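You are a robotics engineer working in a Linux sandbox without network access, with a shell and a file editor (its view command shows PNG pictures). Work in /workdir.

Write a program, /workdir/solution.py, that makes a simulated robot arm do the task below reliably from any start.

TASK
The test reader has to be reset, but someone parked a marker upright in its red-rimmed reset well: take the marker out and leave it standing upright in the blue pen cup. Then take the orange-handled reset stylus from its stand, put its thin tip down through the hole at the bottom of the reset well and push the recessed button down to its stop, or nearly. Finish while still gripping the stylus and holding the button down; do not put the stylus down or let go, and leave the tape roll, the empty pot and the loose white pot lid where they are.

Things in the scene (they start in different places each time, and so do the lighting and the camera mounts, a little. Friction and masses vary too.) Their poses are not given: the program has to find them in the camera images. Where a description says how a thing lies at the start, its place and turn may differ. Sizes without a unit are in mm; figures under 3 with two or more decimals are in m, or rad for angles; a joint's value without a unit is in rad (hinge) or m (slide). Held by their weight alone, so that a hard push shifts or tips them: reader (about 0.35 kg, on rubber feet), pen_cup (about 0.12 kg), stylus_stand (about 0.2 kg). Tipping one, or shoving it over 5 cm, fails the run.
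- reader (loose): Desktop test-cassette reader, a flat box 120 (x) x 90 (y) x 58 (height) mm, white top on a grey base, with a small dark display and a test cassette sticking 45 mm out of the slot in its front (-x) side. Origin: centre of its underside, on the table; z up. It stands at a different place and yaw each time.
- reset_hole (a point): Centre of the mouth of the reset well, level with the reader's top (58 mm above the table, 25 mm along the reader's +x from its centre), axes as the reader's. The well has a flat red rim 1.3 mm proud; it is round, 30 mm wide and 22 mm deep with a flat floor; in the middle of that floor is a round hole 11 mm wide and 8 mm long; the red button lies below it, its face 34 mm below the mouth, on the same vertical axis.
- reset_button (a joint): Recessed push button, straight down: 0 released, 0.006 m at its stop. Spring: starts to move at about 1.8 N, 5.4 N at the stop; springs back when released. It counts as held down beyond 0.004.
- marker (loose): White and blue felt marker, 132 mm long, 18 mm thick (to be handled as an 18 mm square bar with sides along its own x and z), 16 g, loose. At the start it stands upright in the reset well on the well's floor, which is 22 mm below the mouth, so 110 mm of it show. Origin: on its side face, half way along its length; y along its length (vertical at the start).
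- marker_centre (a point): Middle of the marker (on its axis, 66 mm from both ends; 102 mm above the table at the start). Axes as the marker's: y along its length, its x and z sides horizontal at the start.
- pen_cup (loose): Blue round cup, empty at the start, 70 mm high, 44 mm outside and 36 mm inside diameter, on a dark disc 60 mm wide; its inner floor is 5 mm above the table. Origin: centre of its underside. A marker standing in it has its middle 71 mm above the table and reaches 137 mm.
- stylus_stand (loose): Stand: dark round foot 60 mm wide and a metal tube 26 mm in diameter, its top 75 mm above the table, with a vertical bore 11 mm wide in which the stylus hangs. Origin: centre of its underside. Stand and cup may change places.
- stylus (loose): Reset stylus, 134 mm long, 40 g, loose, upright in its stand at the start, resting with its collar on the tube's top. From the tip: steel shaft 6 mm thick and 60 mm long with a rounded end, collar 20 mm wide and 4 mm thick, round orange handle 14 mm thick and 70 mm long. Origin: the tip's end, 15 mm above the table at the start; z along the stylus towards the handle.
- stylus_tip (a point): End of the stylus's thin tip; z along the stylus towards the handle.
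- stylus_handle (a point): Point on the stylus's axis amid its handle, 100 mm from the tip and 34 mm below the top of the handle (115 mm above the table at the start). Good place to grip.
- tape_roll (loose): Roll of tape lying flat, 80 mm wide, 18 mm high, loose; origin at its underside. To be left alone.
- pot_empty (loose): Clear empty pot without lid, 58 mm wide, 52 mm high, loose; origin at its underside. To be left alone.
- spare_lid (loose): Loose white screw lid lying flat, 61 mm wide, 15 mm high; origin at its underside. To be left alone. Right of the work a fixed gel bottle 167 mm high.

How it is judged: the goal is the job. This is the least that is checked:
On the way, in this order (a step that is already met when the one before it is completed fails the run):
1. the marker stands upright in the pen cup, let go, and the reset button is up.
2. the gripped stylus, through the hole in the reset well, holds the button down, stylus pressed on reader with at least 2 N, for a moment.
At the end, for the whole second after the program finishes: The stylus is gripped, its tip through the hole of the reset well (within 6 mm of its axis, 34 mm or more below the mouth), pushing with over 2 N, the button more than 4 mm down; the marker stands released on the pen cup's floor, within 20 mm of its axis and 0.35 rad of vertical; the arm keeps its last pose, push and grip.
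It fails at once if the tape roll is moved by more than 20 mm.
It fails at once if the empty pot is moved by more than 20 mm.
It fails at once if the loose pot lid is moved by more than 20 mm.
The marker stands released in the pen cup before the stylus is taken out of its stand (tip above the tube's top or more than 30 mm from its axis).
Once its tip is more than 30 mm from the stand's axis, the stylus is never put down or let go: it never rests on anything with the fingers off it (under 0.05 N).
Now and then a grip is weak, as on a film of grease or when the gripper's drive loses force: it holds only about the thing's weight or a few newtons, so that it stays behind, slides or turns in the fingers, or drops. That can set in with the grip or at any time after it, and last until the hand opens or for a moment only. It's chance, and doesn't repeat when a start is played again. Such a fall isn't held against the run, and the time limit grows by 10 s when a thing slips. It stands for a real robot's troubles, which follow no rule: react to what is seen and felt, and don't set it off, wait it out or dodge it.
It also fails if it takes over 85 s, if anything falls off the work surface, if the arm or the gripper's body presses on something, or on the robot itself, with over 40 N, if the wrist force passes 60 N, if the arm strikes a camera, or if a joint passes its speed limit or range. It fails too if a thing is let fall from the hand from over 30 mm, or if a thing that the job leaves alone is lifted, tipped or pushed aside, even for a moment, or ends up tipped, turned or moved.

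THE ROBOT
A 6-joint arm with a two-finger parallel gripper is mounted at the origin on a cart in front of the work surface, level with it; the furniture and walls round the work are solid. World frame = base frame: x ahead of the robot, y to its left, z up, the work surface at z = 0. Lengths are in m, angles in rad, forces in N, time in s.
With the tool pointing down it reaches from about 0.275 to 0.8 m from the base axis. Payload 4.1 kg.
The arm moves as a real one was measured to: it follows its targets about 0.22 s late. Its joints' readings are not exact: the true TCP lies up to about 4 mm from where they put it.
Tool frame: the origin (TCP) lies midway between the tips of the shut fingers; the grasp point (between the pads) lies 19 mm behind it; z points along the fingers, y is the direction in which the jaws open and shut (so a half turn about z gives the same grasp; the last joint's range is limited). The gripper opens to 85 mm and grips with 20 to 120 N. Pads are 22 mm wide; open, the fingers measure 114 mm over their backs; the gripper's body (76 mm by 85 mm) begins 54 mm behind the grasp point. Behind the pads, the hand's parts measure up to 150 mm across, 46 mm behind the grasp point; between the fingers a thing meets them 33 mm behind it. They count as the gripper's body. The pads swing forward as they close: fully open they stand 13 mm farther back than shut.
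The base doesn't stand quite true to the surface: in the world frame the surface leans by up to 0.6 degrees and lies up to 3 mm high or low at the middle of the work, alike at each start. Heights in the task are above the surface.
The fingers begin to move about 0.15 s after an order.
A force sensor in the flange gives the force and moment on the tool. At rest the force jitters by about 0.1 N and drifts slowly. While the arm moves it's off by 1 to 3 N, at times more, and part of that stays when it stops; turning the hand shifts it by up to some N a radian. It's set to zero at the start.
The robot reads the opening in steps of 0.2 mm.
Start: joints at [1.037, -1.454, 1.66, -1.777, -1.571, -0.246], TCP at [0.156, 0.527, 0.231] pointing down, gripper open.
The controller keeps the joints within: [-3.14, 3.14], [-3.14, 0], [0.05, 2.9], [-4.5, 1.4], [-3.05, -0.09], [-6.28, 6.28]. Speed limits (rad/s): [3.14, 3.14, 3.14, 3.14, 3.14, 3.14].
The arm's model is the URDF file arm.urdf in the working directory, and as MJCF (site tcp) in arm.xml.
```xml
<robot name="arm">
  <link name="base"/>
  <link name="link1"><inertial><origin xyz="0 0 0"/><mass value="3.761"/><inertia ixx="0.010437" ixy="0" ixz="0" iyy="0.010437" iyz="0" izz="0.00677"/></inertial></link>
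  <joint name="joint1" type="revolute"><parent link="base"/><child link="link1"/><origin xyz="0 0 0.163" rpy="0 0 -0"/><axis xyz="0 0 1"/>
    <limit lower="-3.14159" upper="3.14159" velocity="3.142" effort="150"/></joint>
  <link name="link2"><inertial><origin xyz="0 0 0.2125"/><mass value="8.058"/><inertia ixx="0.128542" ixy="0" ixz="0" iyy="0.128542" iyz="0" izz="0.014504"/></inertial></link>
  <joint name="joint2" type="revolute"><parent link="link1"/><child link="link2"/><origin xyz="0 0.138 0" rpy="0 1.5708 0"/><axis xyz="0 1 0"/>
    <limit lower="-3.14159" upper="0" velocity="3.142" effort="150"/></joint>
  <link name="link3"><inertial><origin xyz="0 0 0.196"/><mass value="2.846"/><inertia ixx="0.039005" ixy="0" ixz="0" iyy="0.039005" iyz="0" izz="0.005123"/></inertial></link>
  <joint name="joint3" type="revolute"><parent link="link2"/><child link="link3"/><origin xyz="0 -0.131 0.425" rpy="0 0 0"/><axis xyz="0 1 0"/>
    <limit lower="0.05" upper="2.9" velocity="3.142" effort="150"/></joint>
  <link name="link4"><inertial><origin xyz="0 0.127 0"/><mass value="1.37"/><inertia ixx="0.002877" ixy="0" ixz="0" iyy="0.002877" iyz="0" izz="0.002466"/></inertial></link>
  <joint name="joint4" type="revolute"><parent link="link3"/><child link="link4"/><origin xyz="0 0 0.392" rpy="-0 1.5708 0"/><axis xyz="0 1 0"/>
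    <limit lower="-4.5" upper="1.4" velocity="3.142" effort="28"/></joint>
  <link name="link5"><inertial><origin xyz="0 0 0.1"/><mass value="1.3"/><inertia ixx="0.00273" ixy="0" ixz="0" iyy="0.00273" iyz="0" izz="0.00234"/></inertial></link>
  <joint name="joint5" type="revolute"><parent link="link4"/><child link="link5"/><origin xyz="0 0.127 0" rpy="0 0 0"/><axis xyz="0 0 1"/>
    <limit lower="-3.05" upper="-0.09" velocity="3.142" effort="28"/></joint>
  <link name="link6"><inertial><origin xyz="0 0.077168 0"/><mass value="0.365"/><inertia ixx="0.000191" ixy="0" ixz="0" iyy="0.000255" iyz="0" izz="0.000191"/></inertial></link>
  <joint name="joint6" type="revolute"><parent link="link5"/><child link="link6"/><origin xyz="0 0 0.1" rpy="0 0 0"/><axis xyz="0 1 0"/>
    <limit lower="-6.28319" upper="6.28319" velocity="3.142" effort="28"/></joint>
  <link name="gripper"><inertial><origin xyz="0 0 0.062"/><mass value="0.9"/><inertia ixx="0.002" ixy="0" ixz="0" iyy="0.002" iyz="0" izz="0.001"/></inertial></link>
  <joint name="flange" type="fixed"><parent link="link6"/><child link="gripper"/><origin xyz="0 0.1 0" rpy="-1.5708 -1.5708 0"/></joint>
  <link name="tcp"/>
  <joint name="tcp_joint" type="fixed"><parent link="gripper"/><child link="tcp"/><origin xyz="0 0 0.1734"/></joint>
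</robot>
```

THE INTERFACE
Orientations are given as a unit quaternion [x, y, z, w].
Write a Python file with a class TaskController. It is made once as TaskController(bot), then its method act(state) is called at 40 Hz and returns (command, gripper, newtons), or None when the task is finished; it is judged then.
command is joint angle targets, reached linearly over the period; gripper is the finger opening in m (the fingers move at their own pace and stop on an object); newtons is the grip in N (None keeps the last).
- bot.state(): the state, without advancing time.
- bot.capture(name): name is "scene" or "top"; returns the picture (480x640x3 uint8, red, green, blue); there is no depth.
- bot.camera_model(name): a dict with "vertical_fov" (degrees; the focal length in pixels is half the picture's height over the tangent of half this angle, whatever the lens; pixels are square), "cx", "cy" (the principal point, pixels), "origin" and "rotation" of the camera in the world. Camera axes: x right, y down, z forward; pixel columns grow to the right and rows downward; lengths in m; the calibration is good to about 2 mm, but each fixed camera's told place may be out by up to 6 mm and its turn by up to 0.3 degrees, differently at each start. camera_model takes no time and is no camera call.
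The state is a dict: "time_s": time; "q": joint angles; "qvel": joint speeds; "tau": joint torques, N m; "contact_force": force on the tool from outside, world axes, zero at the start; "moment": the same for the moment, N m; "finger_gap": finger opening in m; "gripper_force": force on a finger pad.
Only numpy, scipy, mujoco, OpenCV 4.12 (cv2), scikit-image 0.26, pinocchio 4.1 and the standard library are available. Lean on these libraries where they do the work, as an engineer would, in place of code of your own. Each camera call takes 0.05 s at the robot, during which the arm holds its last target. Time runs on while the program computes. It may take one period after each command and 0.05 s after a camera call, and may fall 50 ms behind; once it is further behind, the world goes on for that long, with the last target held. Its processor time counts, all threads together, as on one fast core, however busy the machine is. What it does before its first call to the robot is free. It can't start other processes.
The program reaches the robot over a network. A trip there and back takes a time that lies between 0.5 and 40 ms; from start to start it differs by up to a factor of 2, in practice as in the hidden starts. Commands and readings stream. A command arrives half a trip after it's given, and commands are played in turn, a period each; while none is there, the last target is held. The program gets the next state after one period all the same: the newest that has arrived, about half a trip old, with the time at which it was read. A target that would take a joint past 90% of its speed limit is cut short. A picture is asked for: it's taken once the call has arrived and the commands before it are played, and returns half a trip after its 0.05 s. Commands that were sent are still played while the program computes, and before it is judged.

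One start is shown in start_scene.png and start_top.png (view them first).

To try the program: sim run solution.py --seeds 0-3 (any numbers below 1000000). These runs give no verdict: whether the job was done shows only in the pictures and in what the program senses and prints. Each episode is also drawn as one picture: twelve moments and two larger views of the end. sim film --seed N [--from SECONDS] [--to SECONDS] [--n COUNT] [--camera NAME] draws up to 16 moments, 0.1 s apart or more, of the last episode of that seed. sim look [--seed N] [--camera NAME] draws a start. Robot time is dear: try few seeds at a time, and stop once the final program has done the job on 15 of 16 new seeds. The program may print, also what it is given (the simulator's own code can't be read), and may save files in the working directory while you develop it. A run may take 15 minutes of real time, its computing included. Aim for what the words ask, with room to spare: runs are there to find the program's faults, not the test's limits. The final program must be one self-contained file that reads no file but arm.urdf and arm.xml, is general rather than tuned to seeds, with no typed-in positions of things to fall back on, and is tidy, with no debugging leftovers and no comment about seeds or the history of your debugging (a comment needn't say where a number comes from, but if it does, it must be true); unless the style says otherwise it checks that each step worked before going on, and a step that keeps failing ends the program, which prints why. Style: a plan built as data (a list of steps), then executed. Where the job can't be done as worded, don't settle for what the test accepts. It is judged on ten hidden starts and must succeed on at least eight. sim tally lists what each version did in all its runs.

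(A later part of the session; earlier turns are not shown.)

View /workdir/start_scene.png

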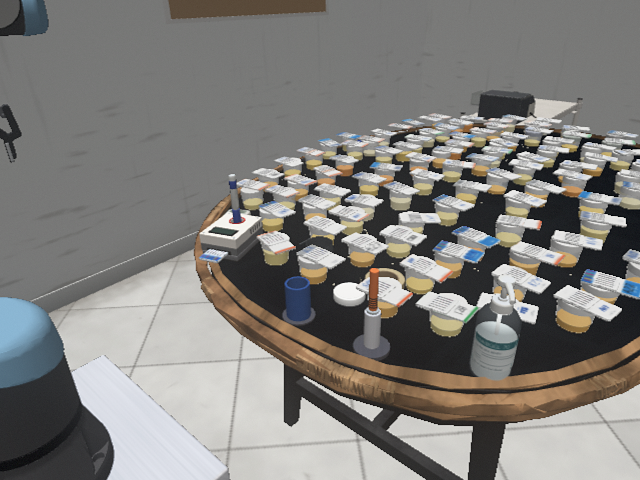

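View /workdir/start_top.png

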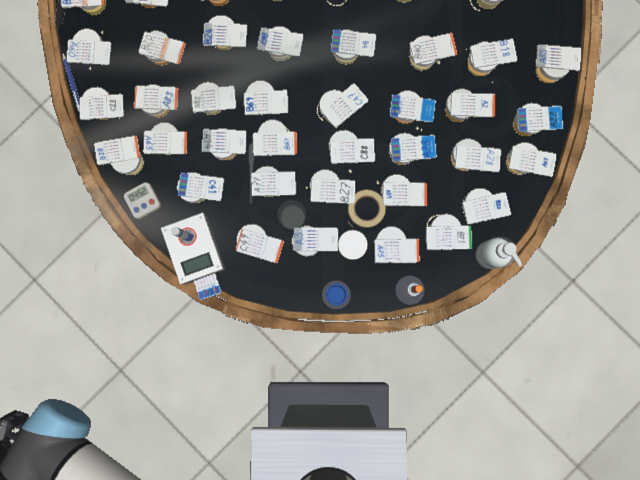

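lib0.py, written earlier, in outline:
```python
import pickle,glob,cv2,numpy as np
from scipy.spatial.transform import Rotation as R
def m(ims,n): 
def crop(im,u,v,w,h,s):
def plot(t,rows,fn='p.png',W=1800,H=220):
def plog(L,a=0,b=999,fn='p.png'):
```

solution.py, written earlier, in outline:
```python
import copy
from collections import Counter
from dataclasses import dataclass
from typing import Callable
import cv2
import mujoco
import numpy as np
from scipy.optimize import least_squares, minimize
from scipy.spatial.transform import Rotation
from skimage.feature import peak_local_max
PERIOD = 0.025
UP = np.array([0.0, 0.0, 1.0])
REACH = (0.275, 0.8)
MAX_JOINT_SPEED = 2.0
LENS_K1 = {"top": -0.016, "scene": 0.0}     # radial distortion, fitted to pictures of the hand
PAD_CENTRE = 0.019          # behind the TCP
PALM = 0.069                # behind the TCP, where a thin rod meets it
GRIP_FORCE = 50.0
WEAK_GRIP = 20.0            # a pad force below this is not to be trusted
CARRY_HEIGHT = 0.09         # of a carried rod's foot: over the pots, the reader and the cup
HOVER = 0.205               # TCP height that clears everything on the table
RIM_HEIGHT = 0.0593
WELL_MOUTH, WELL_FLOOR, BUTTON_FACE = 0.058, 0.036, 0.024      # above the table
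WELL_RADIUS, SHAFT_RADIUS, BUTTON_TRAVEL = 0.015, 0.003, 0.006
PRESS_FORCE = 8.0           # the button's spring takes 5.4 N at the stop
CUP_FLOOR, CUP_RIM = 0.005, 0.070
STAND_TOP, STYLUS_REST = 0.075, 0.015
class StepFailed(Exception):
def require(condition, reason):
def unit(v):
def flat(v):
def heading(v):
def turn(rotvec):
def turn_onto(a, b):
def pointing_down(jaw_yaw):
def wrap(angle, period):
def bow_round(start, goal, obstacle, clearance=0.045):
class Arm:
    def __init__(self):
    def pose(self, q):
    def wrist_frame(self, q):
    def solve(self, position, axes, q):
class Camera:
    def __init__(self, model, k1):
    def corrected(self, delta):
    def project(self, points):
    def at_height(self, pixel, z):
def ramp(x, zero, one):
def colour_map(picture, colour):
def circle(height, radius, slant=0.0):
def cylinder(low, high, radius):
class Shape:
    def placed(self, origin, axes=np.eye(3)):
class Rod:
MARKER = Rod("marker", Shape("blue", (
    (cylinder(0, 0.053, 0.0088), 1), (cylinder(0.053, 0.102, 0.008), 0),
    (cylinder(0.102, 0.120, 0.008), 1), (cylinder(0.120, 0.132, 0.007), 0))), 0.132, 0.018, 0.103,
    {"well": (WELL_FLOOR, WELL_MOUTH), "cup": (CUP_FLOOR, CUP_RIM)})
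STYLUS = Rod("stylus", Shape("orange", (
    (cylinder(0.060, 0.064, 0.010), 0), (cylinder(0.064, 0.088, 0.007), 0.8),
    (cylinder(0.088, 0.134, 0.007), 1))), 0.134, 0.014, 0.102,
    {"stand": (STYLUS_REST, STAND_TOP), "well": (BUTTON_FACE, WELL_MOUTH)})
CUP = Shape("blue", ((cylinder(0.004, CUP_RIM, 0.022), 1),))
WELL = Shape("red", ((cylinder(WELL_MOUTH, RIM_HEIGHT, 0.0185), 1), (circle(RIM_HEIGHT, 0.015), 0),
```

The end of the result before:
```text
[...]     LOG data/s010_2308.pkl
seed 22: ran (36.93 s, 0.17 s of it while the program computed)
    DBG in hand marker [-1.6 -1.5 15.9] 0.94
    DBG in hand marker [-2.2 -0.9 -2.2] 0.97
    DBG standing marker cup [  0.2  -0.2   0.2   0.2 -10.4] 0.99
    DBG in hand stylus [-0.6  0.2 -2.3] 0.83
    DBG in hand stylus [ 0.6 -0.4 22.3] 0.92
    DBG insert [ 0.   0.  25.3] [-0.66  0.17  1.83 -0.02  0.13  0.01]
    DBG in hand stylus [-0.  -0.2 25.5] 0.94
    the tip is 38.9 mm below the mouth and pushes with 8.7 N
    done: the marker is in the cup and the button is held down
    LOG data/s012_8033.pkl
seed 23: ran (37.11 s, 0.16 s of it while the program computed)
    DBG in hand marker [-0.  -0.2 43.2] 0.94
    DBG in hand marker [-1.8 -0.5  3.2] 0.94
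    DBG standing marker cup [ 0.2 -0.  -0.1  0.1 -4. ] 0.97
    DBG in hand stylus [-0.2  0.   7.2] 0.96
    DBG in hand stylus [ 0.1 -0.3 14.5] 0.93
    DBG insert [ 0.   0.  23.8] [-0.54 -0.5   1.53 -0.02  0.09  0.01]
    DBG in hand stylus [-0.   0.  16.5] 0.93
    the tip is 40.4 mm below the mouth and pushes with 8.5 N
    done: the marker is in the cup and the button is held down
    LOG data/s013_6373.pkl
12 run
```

```bash
cd /workdir; cat > inj.txt <<'E'
_names=[s.name for s in PLAN]
def _ins(before,fn): PLAN.insert([s.name for s in PLAN].index(before),Step('inj',fn))
def _off(dx,dy):
    def f(s):
        s.places['well']=s.places['well']+[dx,dy,0]; yield
    _ins('carry stylus',f)
def _deep():
    def f(s):
        r=s.robot; yield from r.fingers(.03); yield from r.move_by(-.0165*UP,speed=.02); yield from r.settle(); yield from r.fingers(0)
    _ins('lift stylus',f)
def _drop(rodname,delay):
    orig=Job.carry; done=[]
    def carry(s,rod,*a):
        for i,_ in enumerate(orig(s,rod,*a)):
            if rod.name==rodname and not done and i>=delay/PERIOD:
                done.append(i)
            if done and rod.name==rodname and len(done)<8:
                done.append(i); s.robot.opening=rod.thickness+.003 if len(done)<8 else 0
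            yield
    for i,st in enumerate(PLAN):
        if st.action is orig: PLAN[i]=Step(st.name,carry,st.arguments,st.retry_from)
E
cat > inj.sh <<'E'
cd /workdir; f=t_$1.py; (cat solution.py devtail.txt inj.txt; echo "$2") > $f; sim run $f --seeds $1 | grep -v 'DBG [0-9.]* \|drawn\|DBG places\|printed:\|DBG grasp\|calibrated\|DBG cup' | cut -c1-200; rm $f
E
sh inj.sh 24 "_off(-.003,.004)"; sh inj.sh 25 "_deep()"; sh inj.sh 26 "_drop('marker',.6)"
```

```text
seed 24: ran (38.34 s, 0.16 s of it while the program computed)
  peaks (forces smoothed over 0.04 s; joint_speed as a share of its limit): {'wrist_N': 8.81, 'joint_speed': 0.48}
    DBG in hand marker [-0.7 -1.  28.5] 0.94
    DBG in hand marker [-2.3 -1.2 -4.9] 0.96
    DBG standing marker cup [  0.3  -0.2   0.1   2.1 -14.4] 0.99
    DBG in hand stylus [-0.4 -1.3 16. ] 0.96
    DBG in hand stylus [-0.1 -1.4 27.8] 0.95
    DBG insert [ 0.2  0.  13.7] [ 0.62 -0.16  1.73  0.02 -0.26 -0.  ]
    DBG in hand stylus [-7.2 -1.1 15.3] 0.86
    DBG in hand stylus [ 1.4 -1.2  8.9] 0.86
    the tip is 43.2 mm below the mouth and pushes with 8.5 N
    done: the marker is in the cup and the button is held down
    LOG data/s014_6633.pkl
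    WEAK at 28.78, 4.62 after grip [11.3  4.7  4.6  4.6  4.7  4.6  4.6  4.6] [14. 14. 14. 14. 14. 14. 14. 14.]
    WEAK ends 33.16
1 run
seed 25: ran (42.94 s, 0.21 s of it while the program computed)
  peaks (forces smoothed over 0.04 s; joint_speed as a share of its limit): {'wrist_N': 13.08, 'joint_speed': 0.43}
    DBG in hand marker [-0.3 -0.9 17. ] 0.95
    DBG in hand marker [-1.6 -1.   5. ] 0.93
    DBG standing marker cup [ 0.  -0.2 -0.1 -5.3 -6.7] 0.94
    DBG in hand stylus [-2.3 -0.8 39.6] 0.66
    DBG in hand stylus [-7.1 -0.9 87.8] 0.78
    DBG insert [ 0.   0.  26.8] [ 0.17  0.17  1.8   0.01  0.05 -0.01]
    DBG in hand stylus [ -5.7  -0.5 -45.5] 0.83
    the tip is 43.5 mm below the mouth and pushes with 8.6 N
    done: the marker is in the cup and the button is held down
    LOG data/s015_8989.pkl
1 run
seed 26: ran (20.72 s, 0.38 s of it while the program computed)
  peaks (forces smoothed over 0.04 s; joint_speed as a share of its limit): {'wrist_N': 1.71, 'joint_speed': 0.6}
    DBG in hand marker [-0.5 -0.8 13.3] 0.94
    15.2 s: 'carry marker' failed: the marker has slipped out of the hand
    DBG standing marker well [ 2.000e-01 -3.000e+00  1.100e+00  1.251e+02  2.995e+02] 0.04
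    DBG standing marker cup [-9.100e+00 -9.500e+00 -2.000e-01  3.293e+02  3.319e+02] 0.45
    18.4 s: 'find marker again' failed: the marker was not found
    DBG standing marker well [  0.   -2.5   1.  125.3 301.5] 0.04
    DBG standing marker cup [ -9.4  -9.4  -0.4 333.9 336.8] 0.45
    19.2 s: 'find marker again' failed: the marker was not found
    giving up: 'find marker again' failed 2 times
    LOG data/s016_7804.pkl
    WEAK at 14.60, 2.17 after grip [0. 0. 0. 0. 0. 0. 0. 0.] [19. 21.  4.  0.  0.  0.  0. 13.]
1 run
```

```bash
cd /workdir; for a in "27 _drop('marker',.3)" "28 _drop('marker',1.0)" "29 _drop('stylus',.4)" "30 _drop('stylus',.8)"; do sh inj.sh $a | grep 'seed\|LOG' & done; wait; python3 - <<'E'
from lib0 import *
F=sorted(glob.glob('data/s*'))[-6:]; print(F)
a=[]
for f in F[1:]:
    E=pickle.load(open(f,'rb')); a+=[cv2.resize(E['shots'][-2][2][150:350,120:520],None,fx=2,fy=2),cv2.resize(E['shots'][-1][2][170:370,150:550],None,fx=2,fy=2)]
cv2.imwrite('z.png',m(a,2))
E=pickle.load(open(F[0],'rb')); a=[];b=[]; bg=E['shots'][1][2].astype(int)
for n,st,im in E['shots'][12:-2]:
    u=proj(E['cams']['scene'],arm.fk(st['q'])[0]-[0,0,.02]); a.append(crop(im,*u,70,130,4)); b.append(crop(np.clip(abs(im-bg)*6,0,255).astype(np.uint8),*u,70,130,4))
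cv2.imwrite('p.png',m(a+b,len(a)))
E
```

View /workdir/z.png

View /workdir/p.png

```text
seed 27: ran (20.46 s, 0.39 s of it while the program computed)
    LOG data/s017_9628.pkl
seed 29: ran (32.89 s, 0.37 s of it while the program computed)
    LOG data/s018_7529.pkl
seed 28: ran (34.13 s, 0.51 s of it while the program computed)
    LOG data/s019_8527.pkl
seed 30: ran (46.83 s, 0.33 s of it while the program computed)
    LOG data/s020_5065.pkl
['data/s015_8989.pkl', 'data/s016_7804.pkl', 'data/s017_9628.pkl', 'data/s018_7529.pkl', 'data/s019_8527.pkl', 'data/s020_5065.pkl']
```

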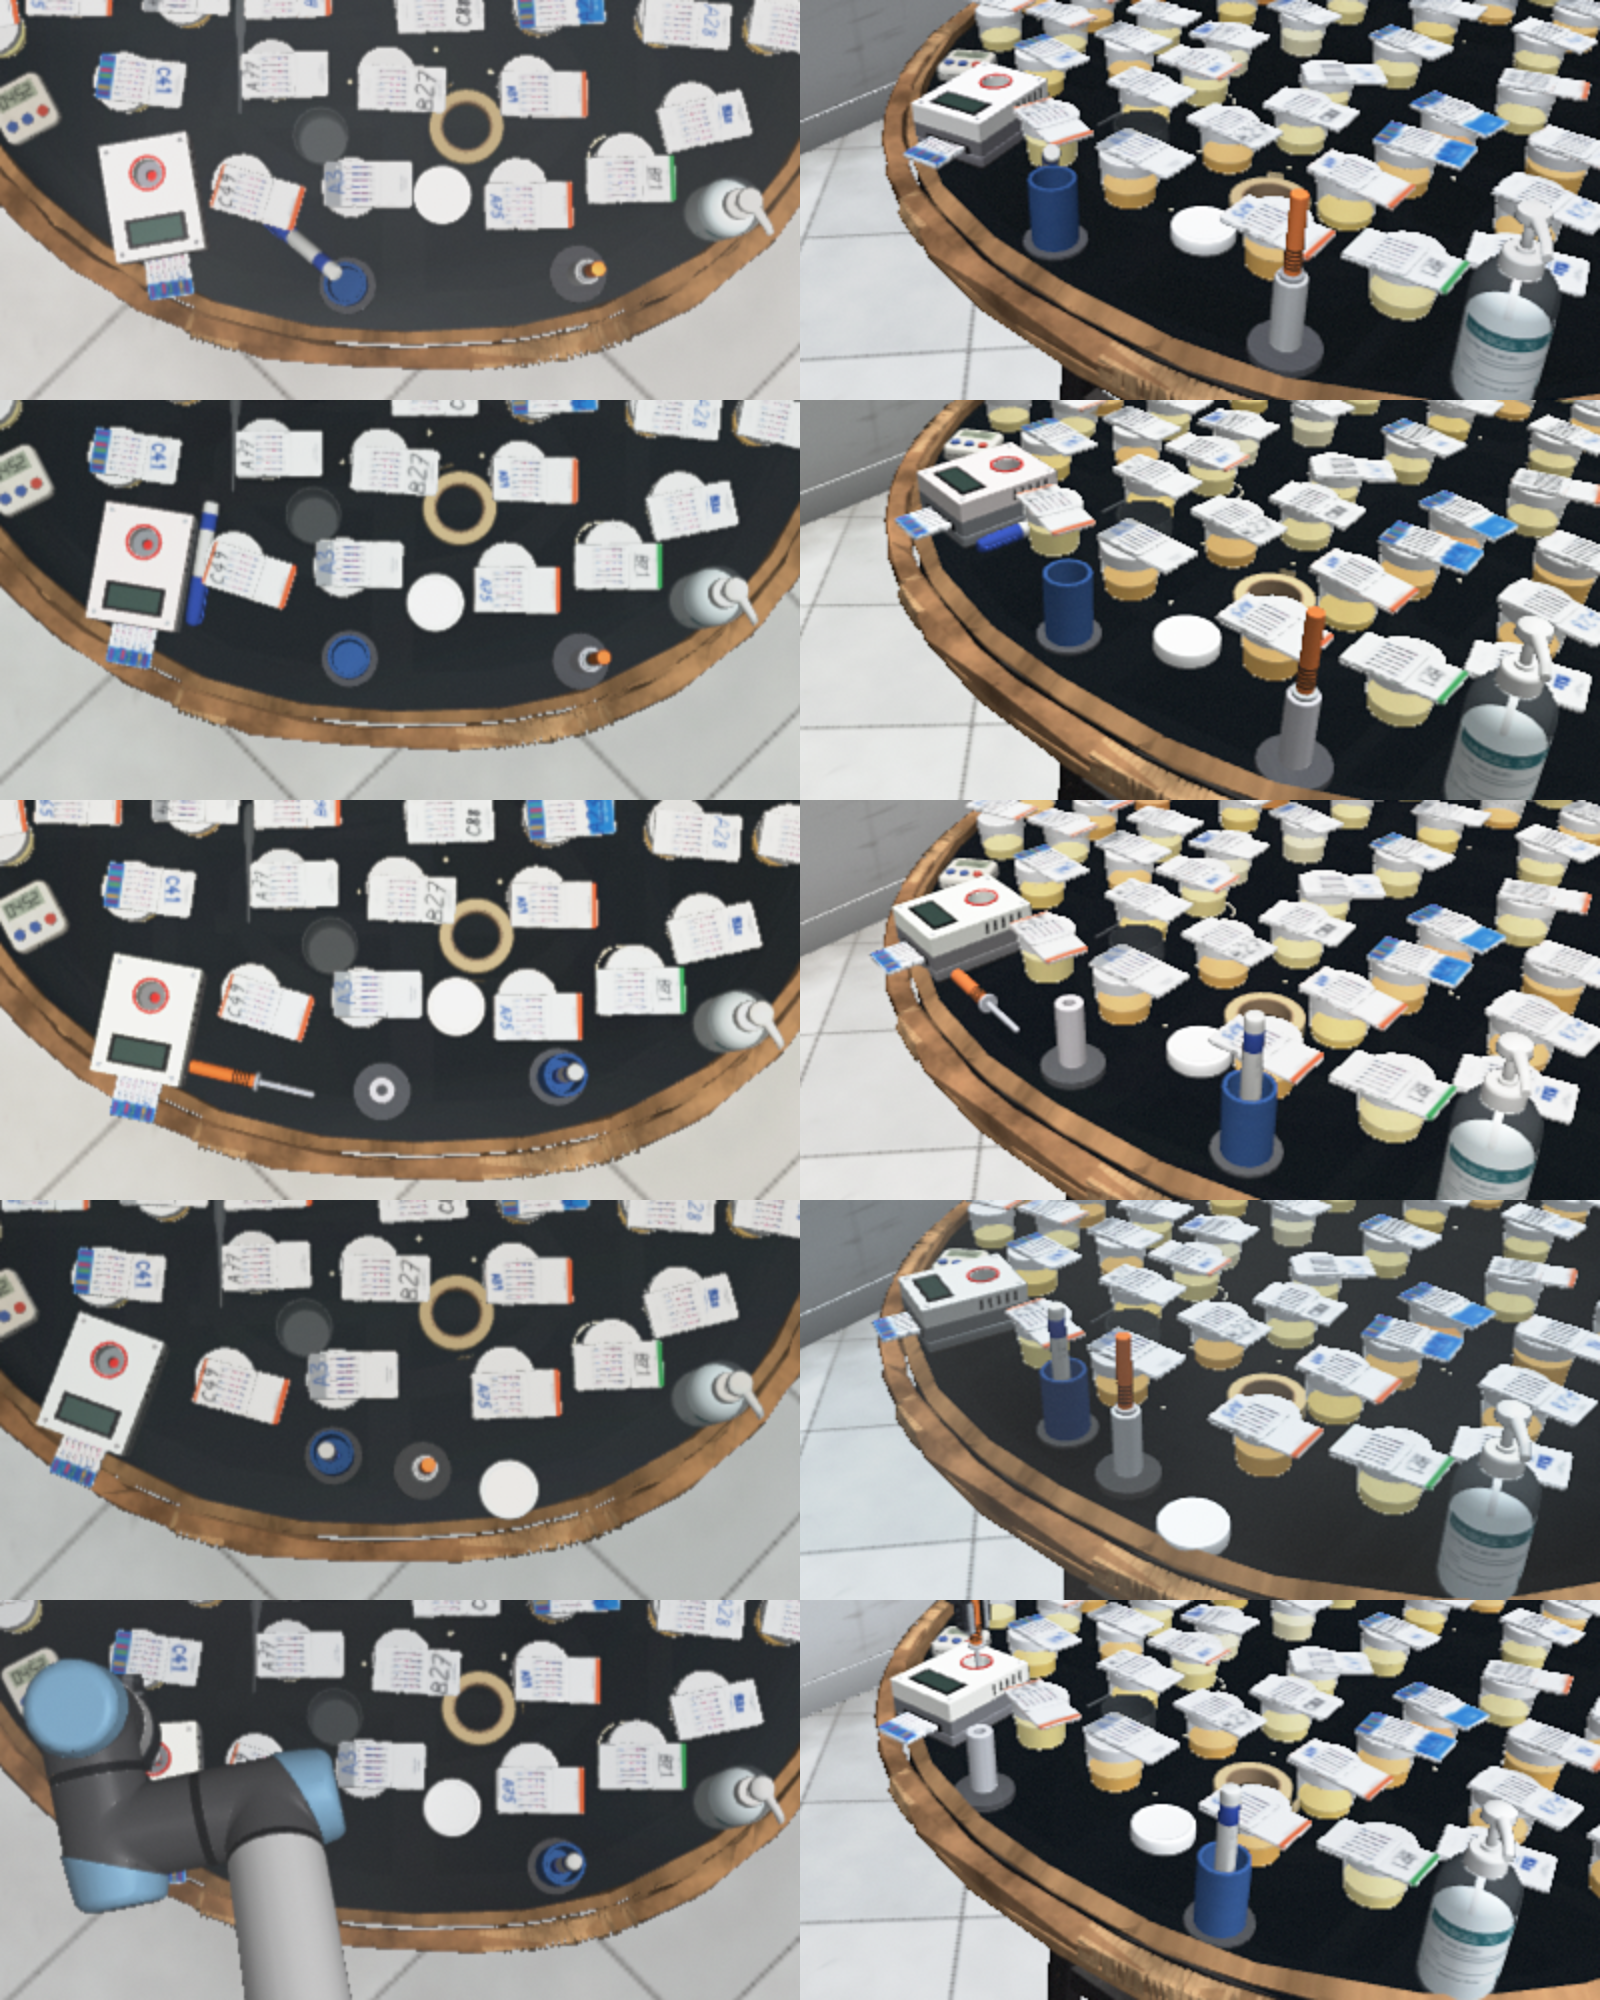

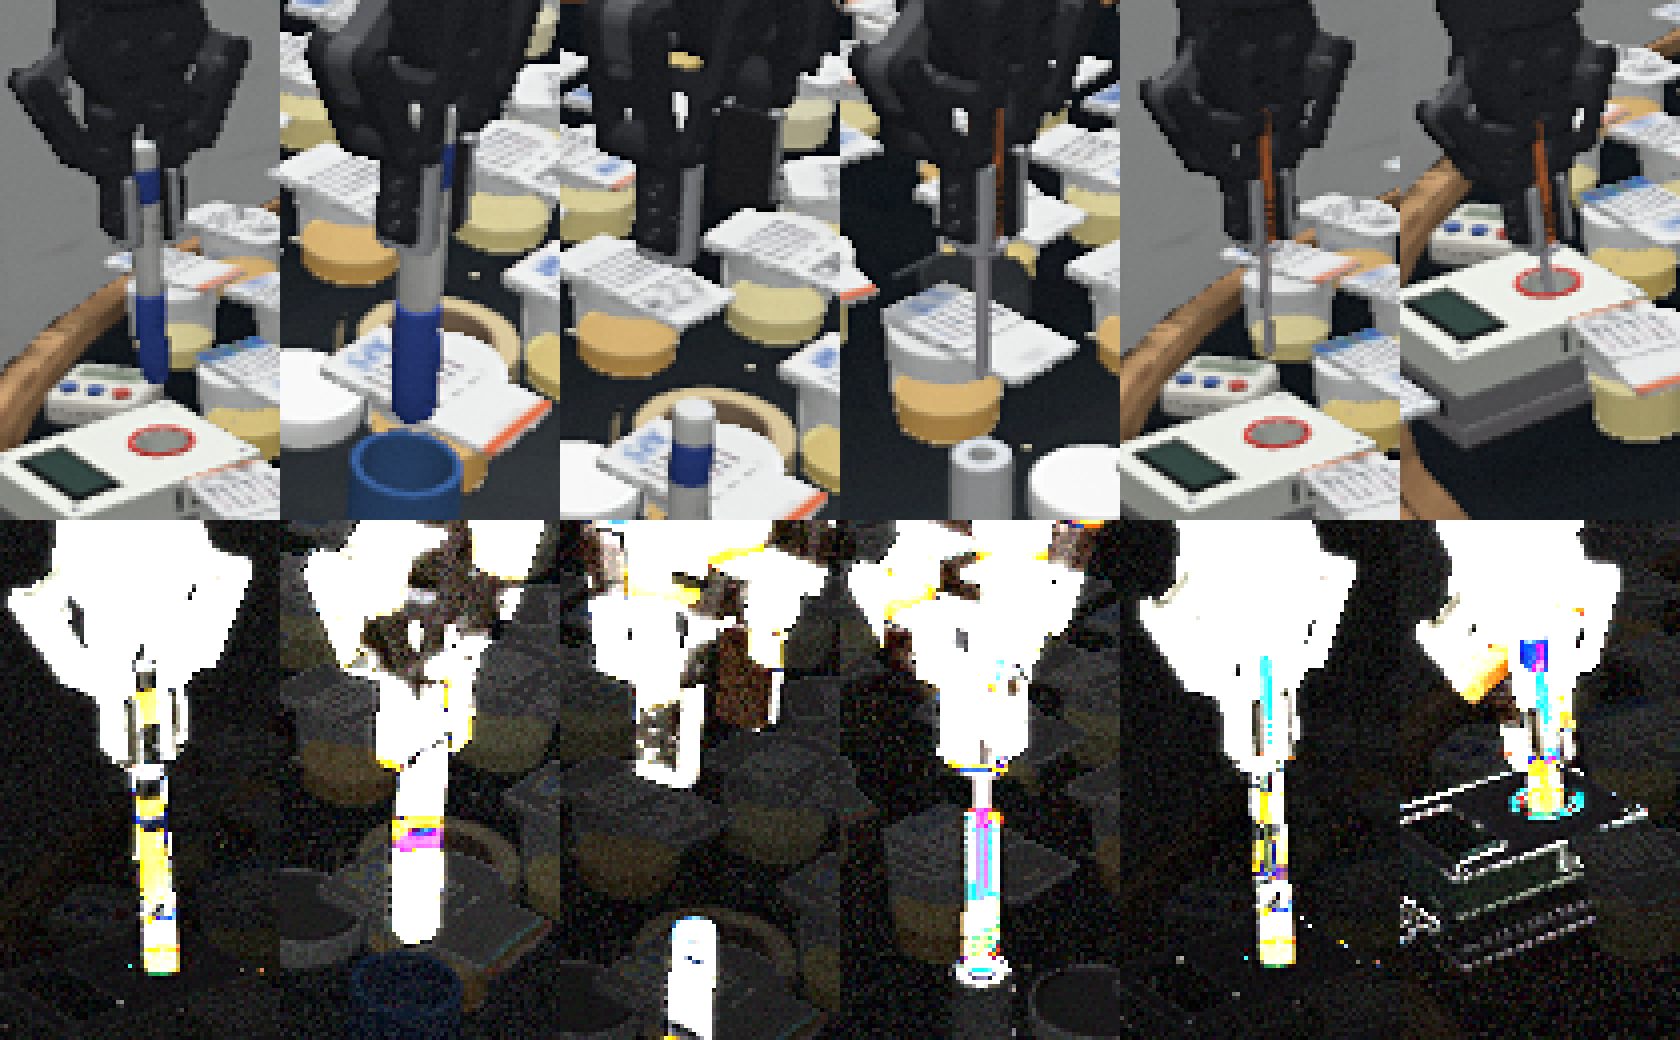

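```bash
cd /workdir; python3 - <<'E'
from lib0 import *
ims=[]
for f in ('s019_8527','s020_5065'):
    E=pickle.load(open('data/%s.pkl'%f,'rb')); L=[l for l in E['log'] if l[0]['time_s']>11]
    g=lambda k:np.array([l[0][k] for l in L]); P=np.array([arm.fk(l[0]['q'])[0] for l in L])
    plot(g('time_s'),[('p',P),('F',g('contact_force')),('gap',g('finger_gap')*1e3),('gf',g('gripper_force'))],H=150); ims.append(cv2.imread('p.png'))
    print([(s[0][0],round(s[1]['time_s'],1)) for s in E['shots'][12:]])
cv2.imwrite('p.png',np.vstack(ims))
E
cat > offhand.py <<'E'
from lib0 import *
import solution as S
def cams(E):
    out={}
    for k,v in E['cal'].items(): c=S.Camera.__new__(S.Camera); c.__dict__.update(v); out[k]=c
    return out
data=[]
for f in sorted(glob.glob('data/s0*'))[2:16]:
    E=pickle.load(open(f,'rb')); A=S.Arm(); A.offsets=E['offsets']; c=cams(E)['scene']
    if 's014' in f: continue
    for n,st,im in E['shots'][12:-2]:
        if .011<st['finger_gap']<.015: data.append((c,S.colour_map(im,'orange'),*A.pose(st['q']),-.0165 if 's015' in f else 0))
def ev(fp):
    out=[]
    for c,mp,p,a,gt in data:
        rod=S.STYLUS; foot=np.array([0,0,rod.grip_at-.019]); axis=-S.UP; pivot=np.array([0,0,-.019]); fing=fp(c,p,a,.014)
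        def pa(x):
            sw=S.turn([0,x[2],0]); f,ax=pivot+sw@(foot-pivot-x[0]*axis+x[1]*np.cross(axis,[0,1,0])),sw@axis
            return rod.shape.placed(p+a@f,S.turn_onto(S.UP,a@ax))+fing
        starts=[(sl,0,sw) for sl in np.arange(-0.018,0.049,0.006) for sw in (0,-.15,.15,-.3,.3)]
        x,sc=S.fit_pose([(c,mp)],pa,np.array([.004,.001,.04]),starts); out.append([*(x*1e3),sc*100])
    o=np.array(out); np.set_printoptions(precision=1,suppress=True); print(o[:-3].mean(0),o[:-3].std(0),o[-3:].tolist() and o[-3:].round(1).tolist())
if __name__=='__main__':
  for w1,w2,y2 in ((.011,.0135,.002),(.011,.0195,.004),(.010,.0135,.003),(.009,.0135,.002)):
    def fp(c,p,a,gap):
        side=np.sign((c.origin-p)@a[:,1]); out=[]
        for w,y0,z0,z1 in ((w1,0,-.0375,0),(w2,y2,-.075,-.0375)):
            P=p+np.array([[x,side*(gap/2+y),z] for x in(-w,w) for y in (y0,.014) for z in (z0,z1)])@a.T
            out.append((c.origin+(P-c.origin)*.5,0))
        return out
    print(w1,w2,y2); ev(fp)
E
python3 offhand.py
```

View /workdir/p.png

```text
[('t', 14.8), ('s', 14.8), ('t', 22.0), ('s', 22.1), ('s', 27.2), ('t', 31.8), ('s', 31.8), ('t', 32.5), ('s', 32.6), ('t', 32.8), ('s', 32.8)]
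[('s', 13.4), ('s', 15.6), ('s', 21.2), ('s', 26.5), ('t', 30.7), ('s', 30.7), ('s', 36.2), ('s', 37.4), ('s', 45.4), ('t', 45.5), ('s', 45.5)]
0.011 0.0135 0.002
[-0.5 -0.8 15.6 92.5] [0.5 0.6 8.1 5.1] [[-14.4, -0.2, -2.1, 82.4], [-16.0, -1.2, 6.6, 91.1], [-15.2, -0.4, 11.9, 90.8]]
0.011 0.0195 0.004
[-0.3 -0.8  7.8 86.2] [ 3.   0.6 57.2  6.6] [[-15.4, -0.5, 30.2, 60.5], [-16.5, -0.8, 16.8, 84.6], [-16.2, -0.6, 2.8, 85.8]]
0.01 0.0135 0.003
[-0.5 -0.9 16.  93.3] [0.5 0.6 8.9 5.5] [[-16.1, -0.7, -28.1, 85.5], [-15.6, -1.2, 17.4, 91.0], [-14.7, -0.7, 16.6, 91.3]]
0.009 0.0135 0.002
[ 0.  -0.9  5.8 90.6] [ 3.   0.7 56.1  7.7] [[-16.8, -0.8, -15.7, 77.4], [-16.2, -1.3, 10.3, 89.5], [-15.8, -1.0, 6.3, 90.5]]
```

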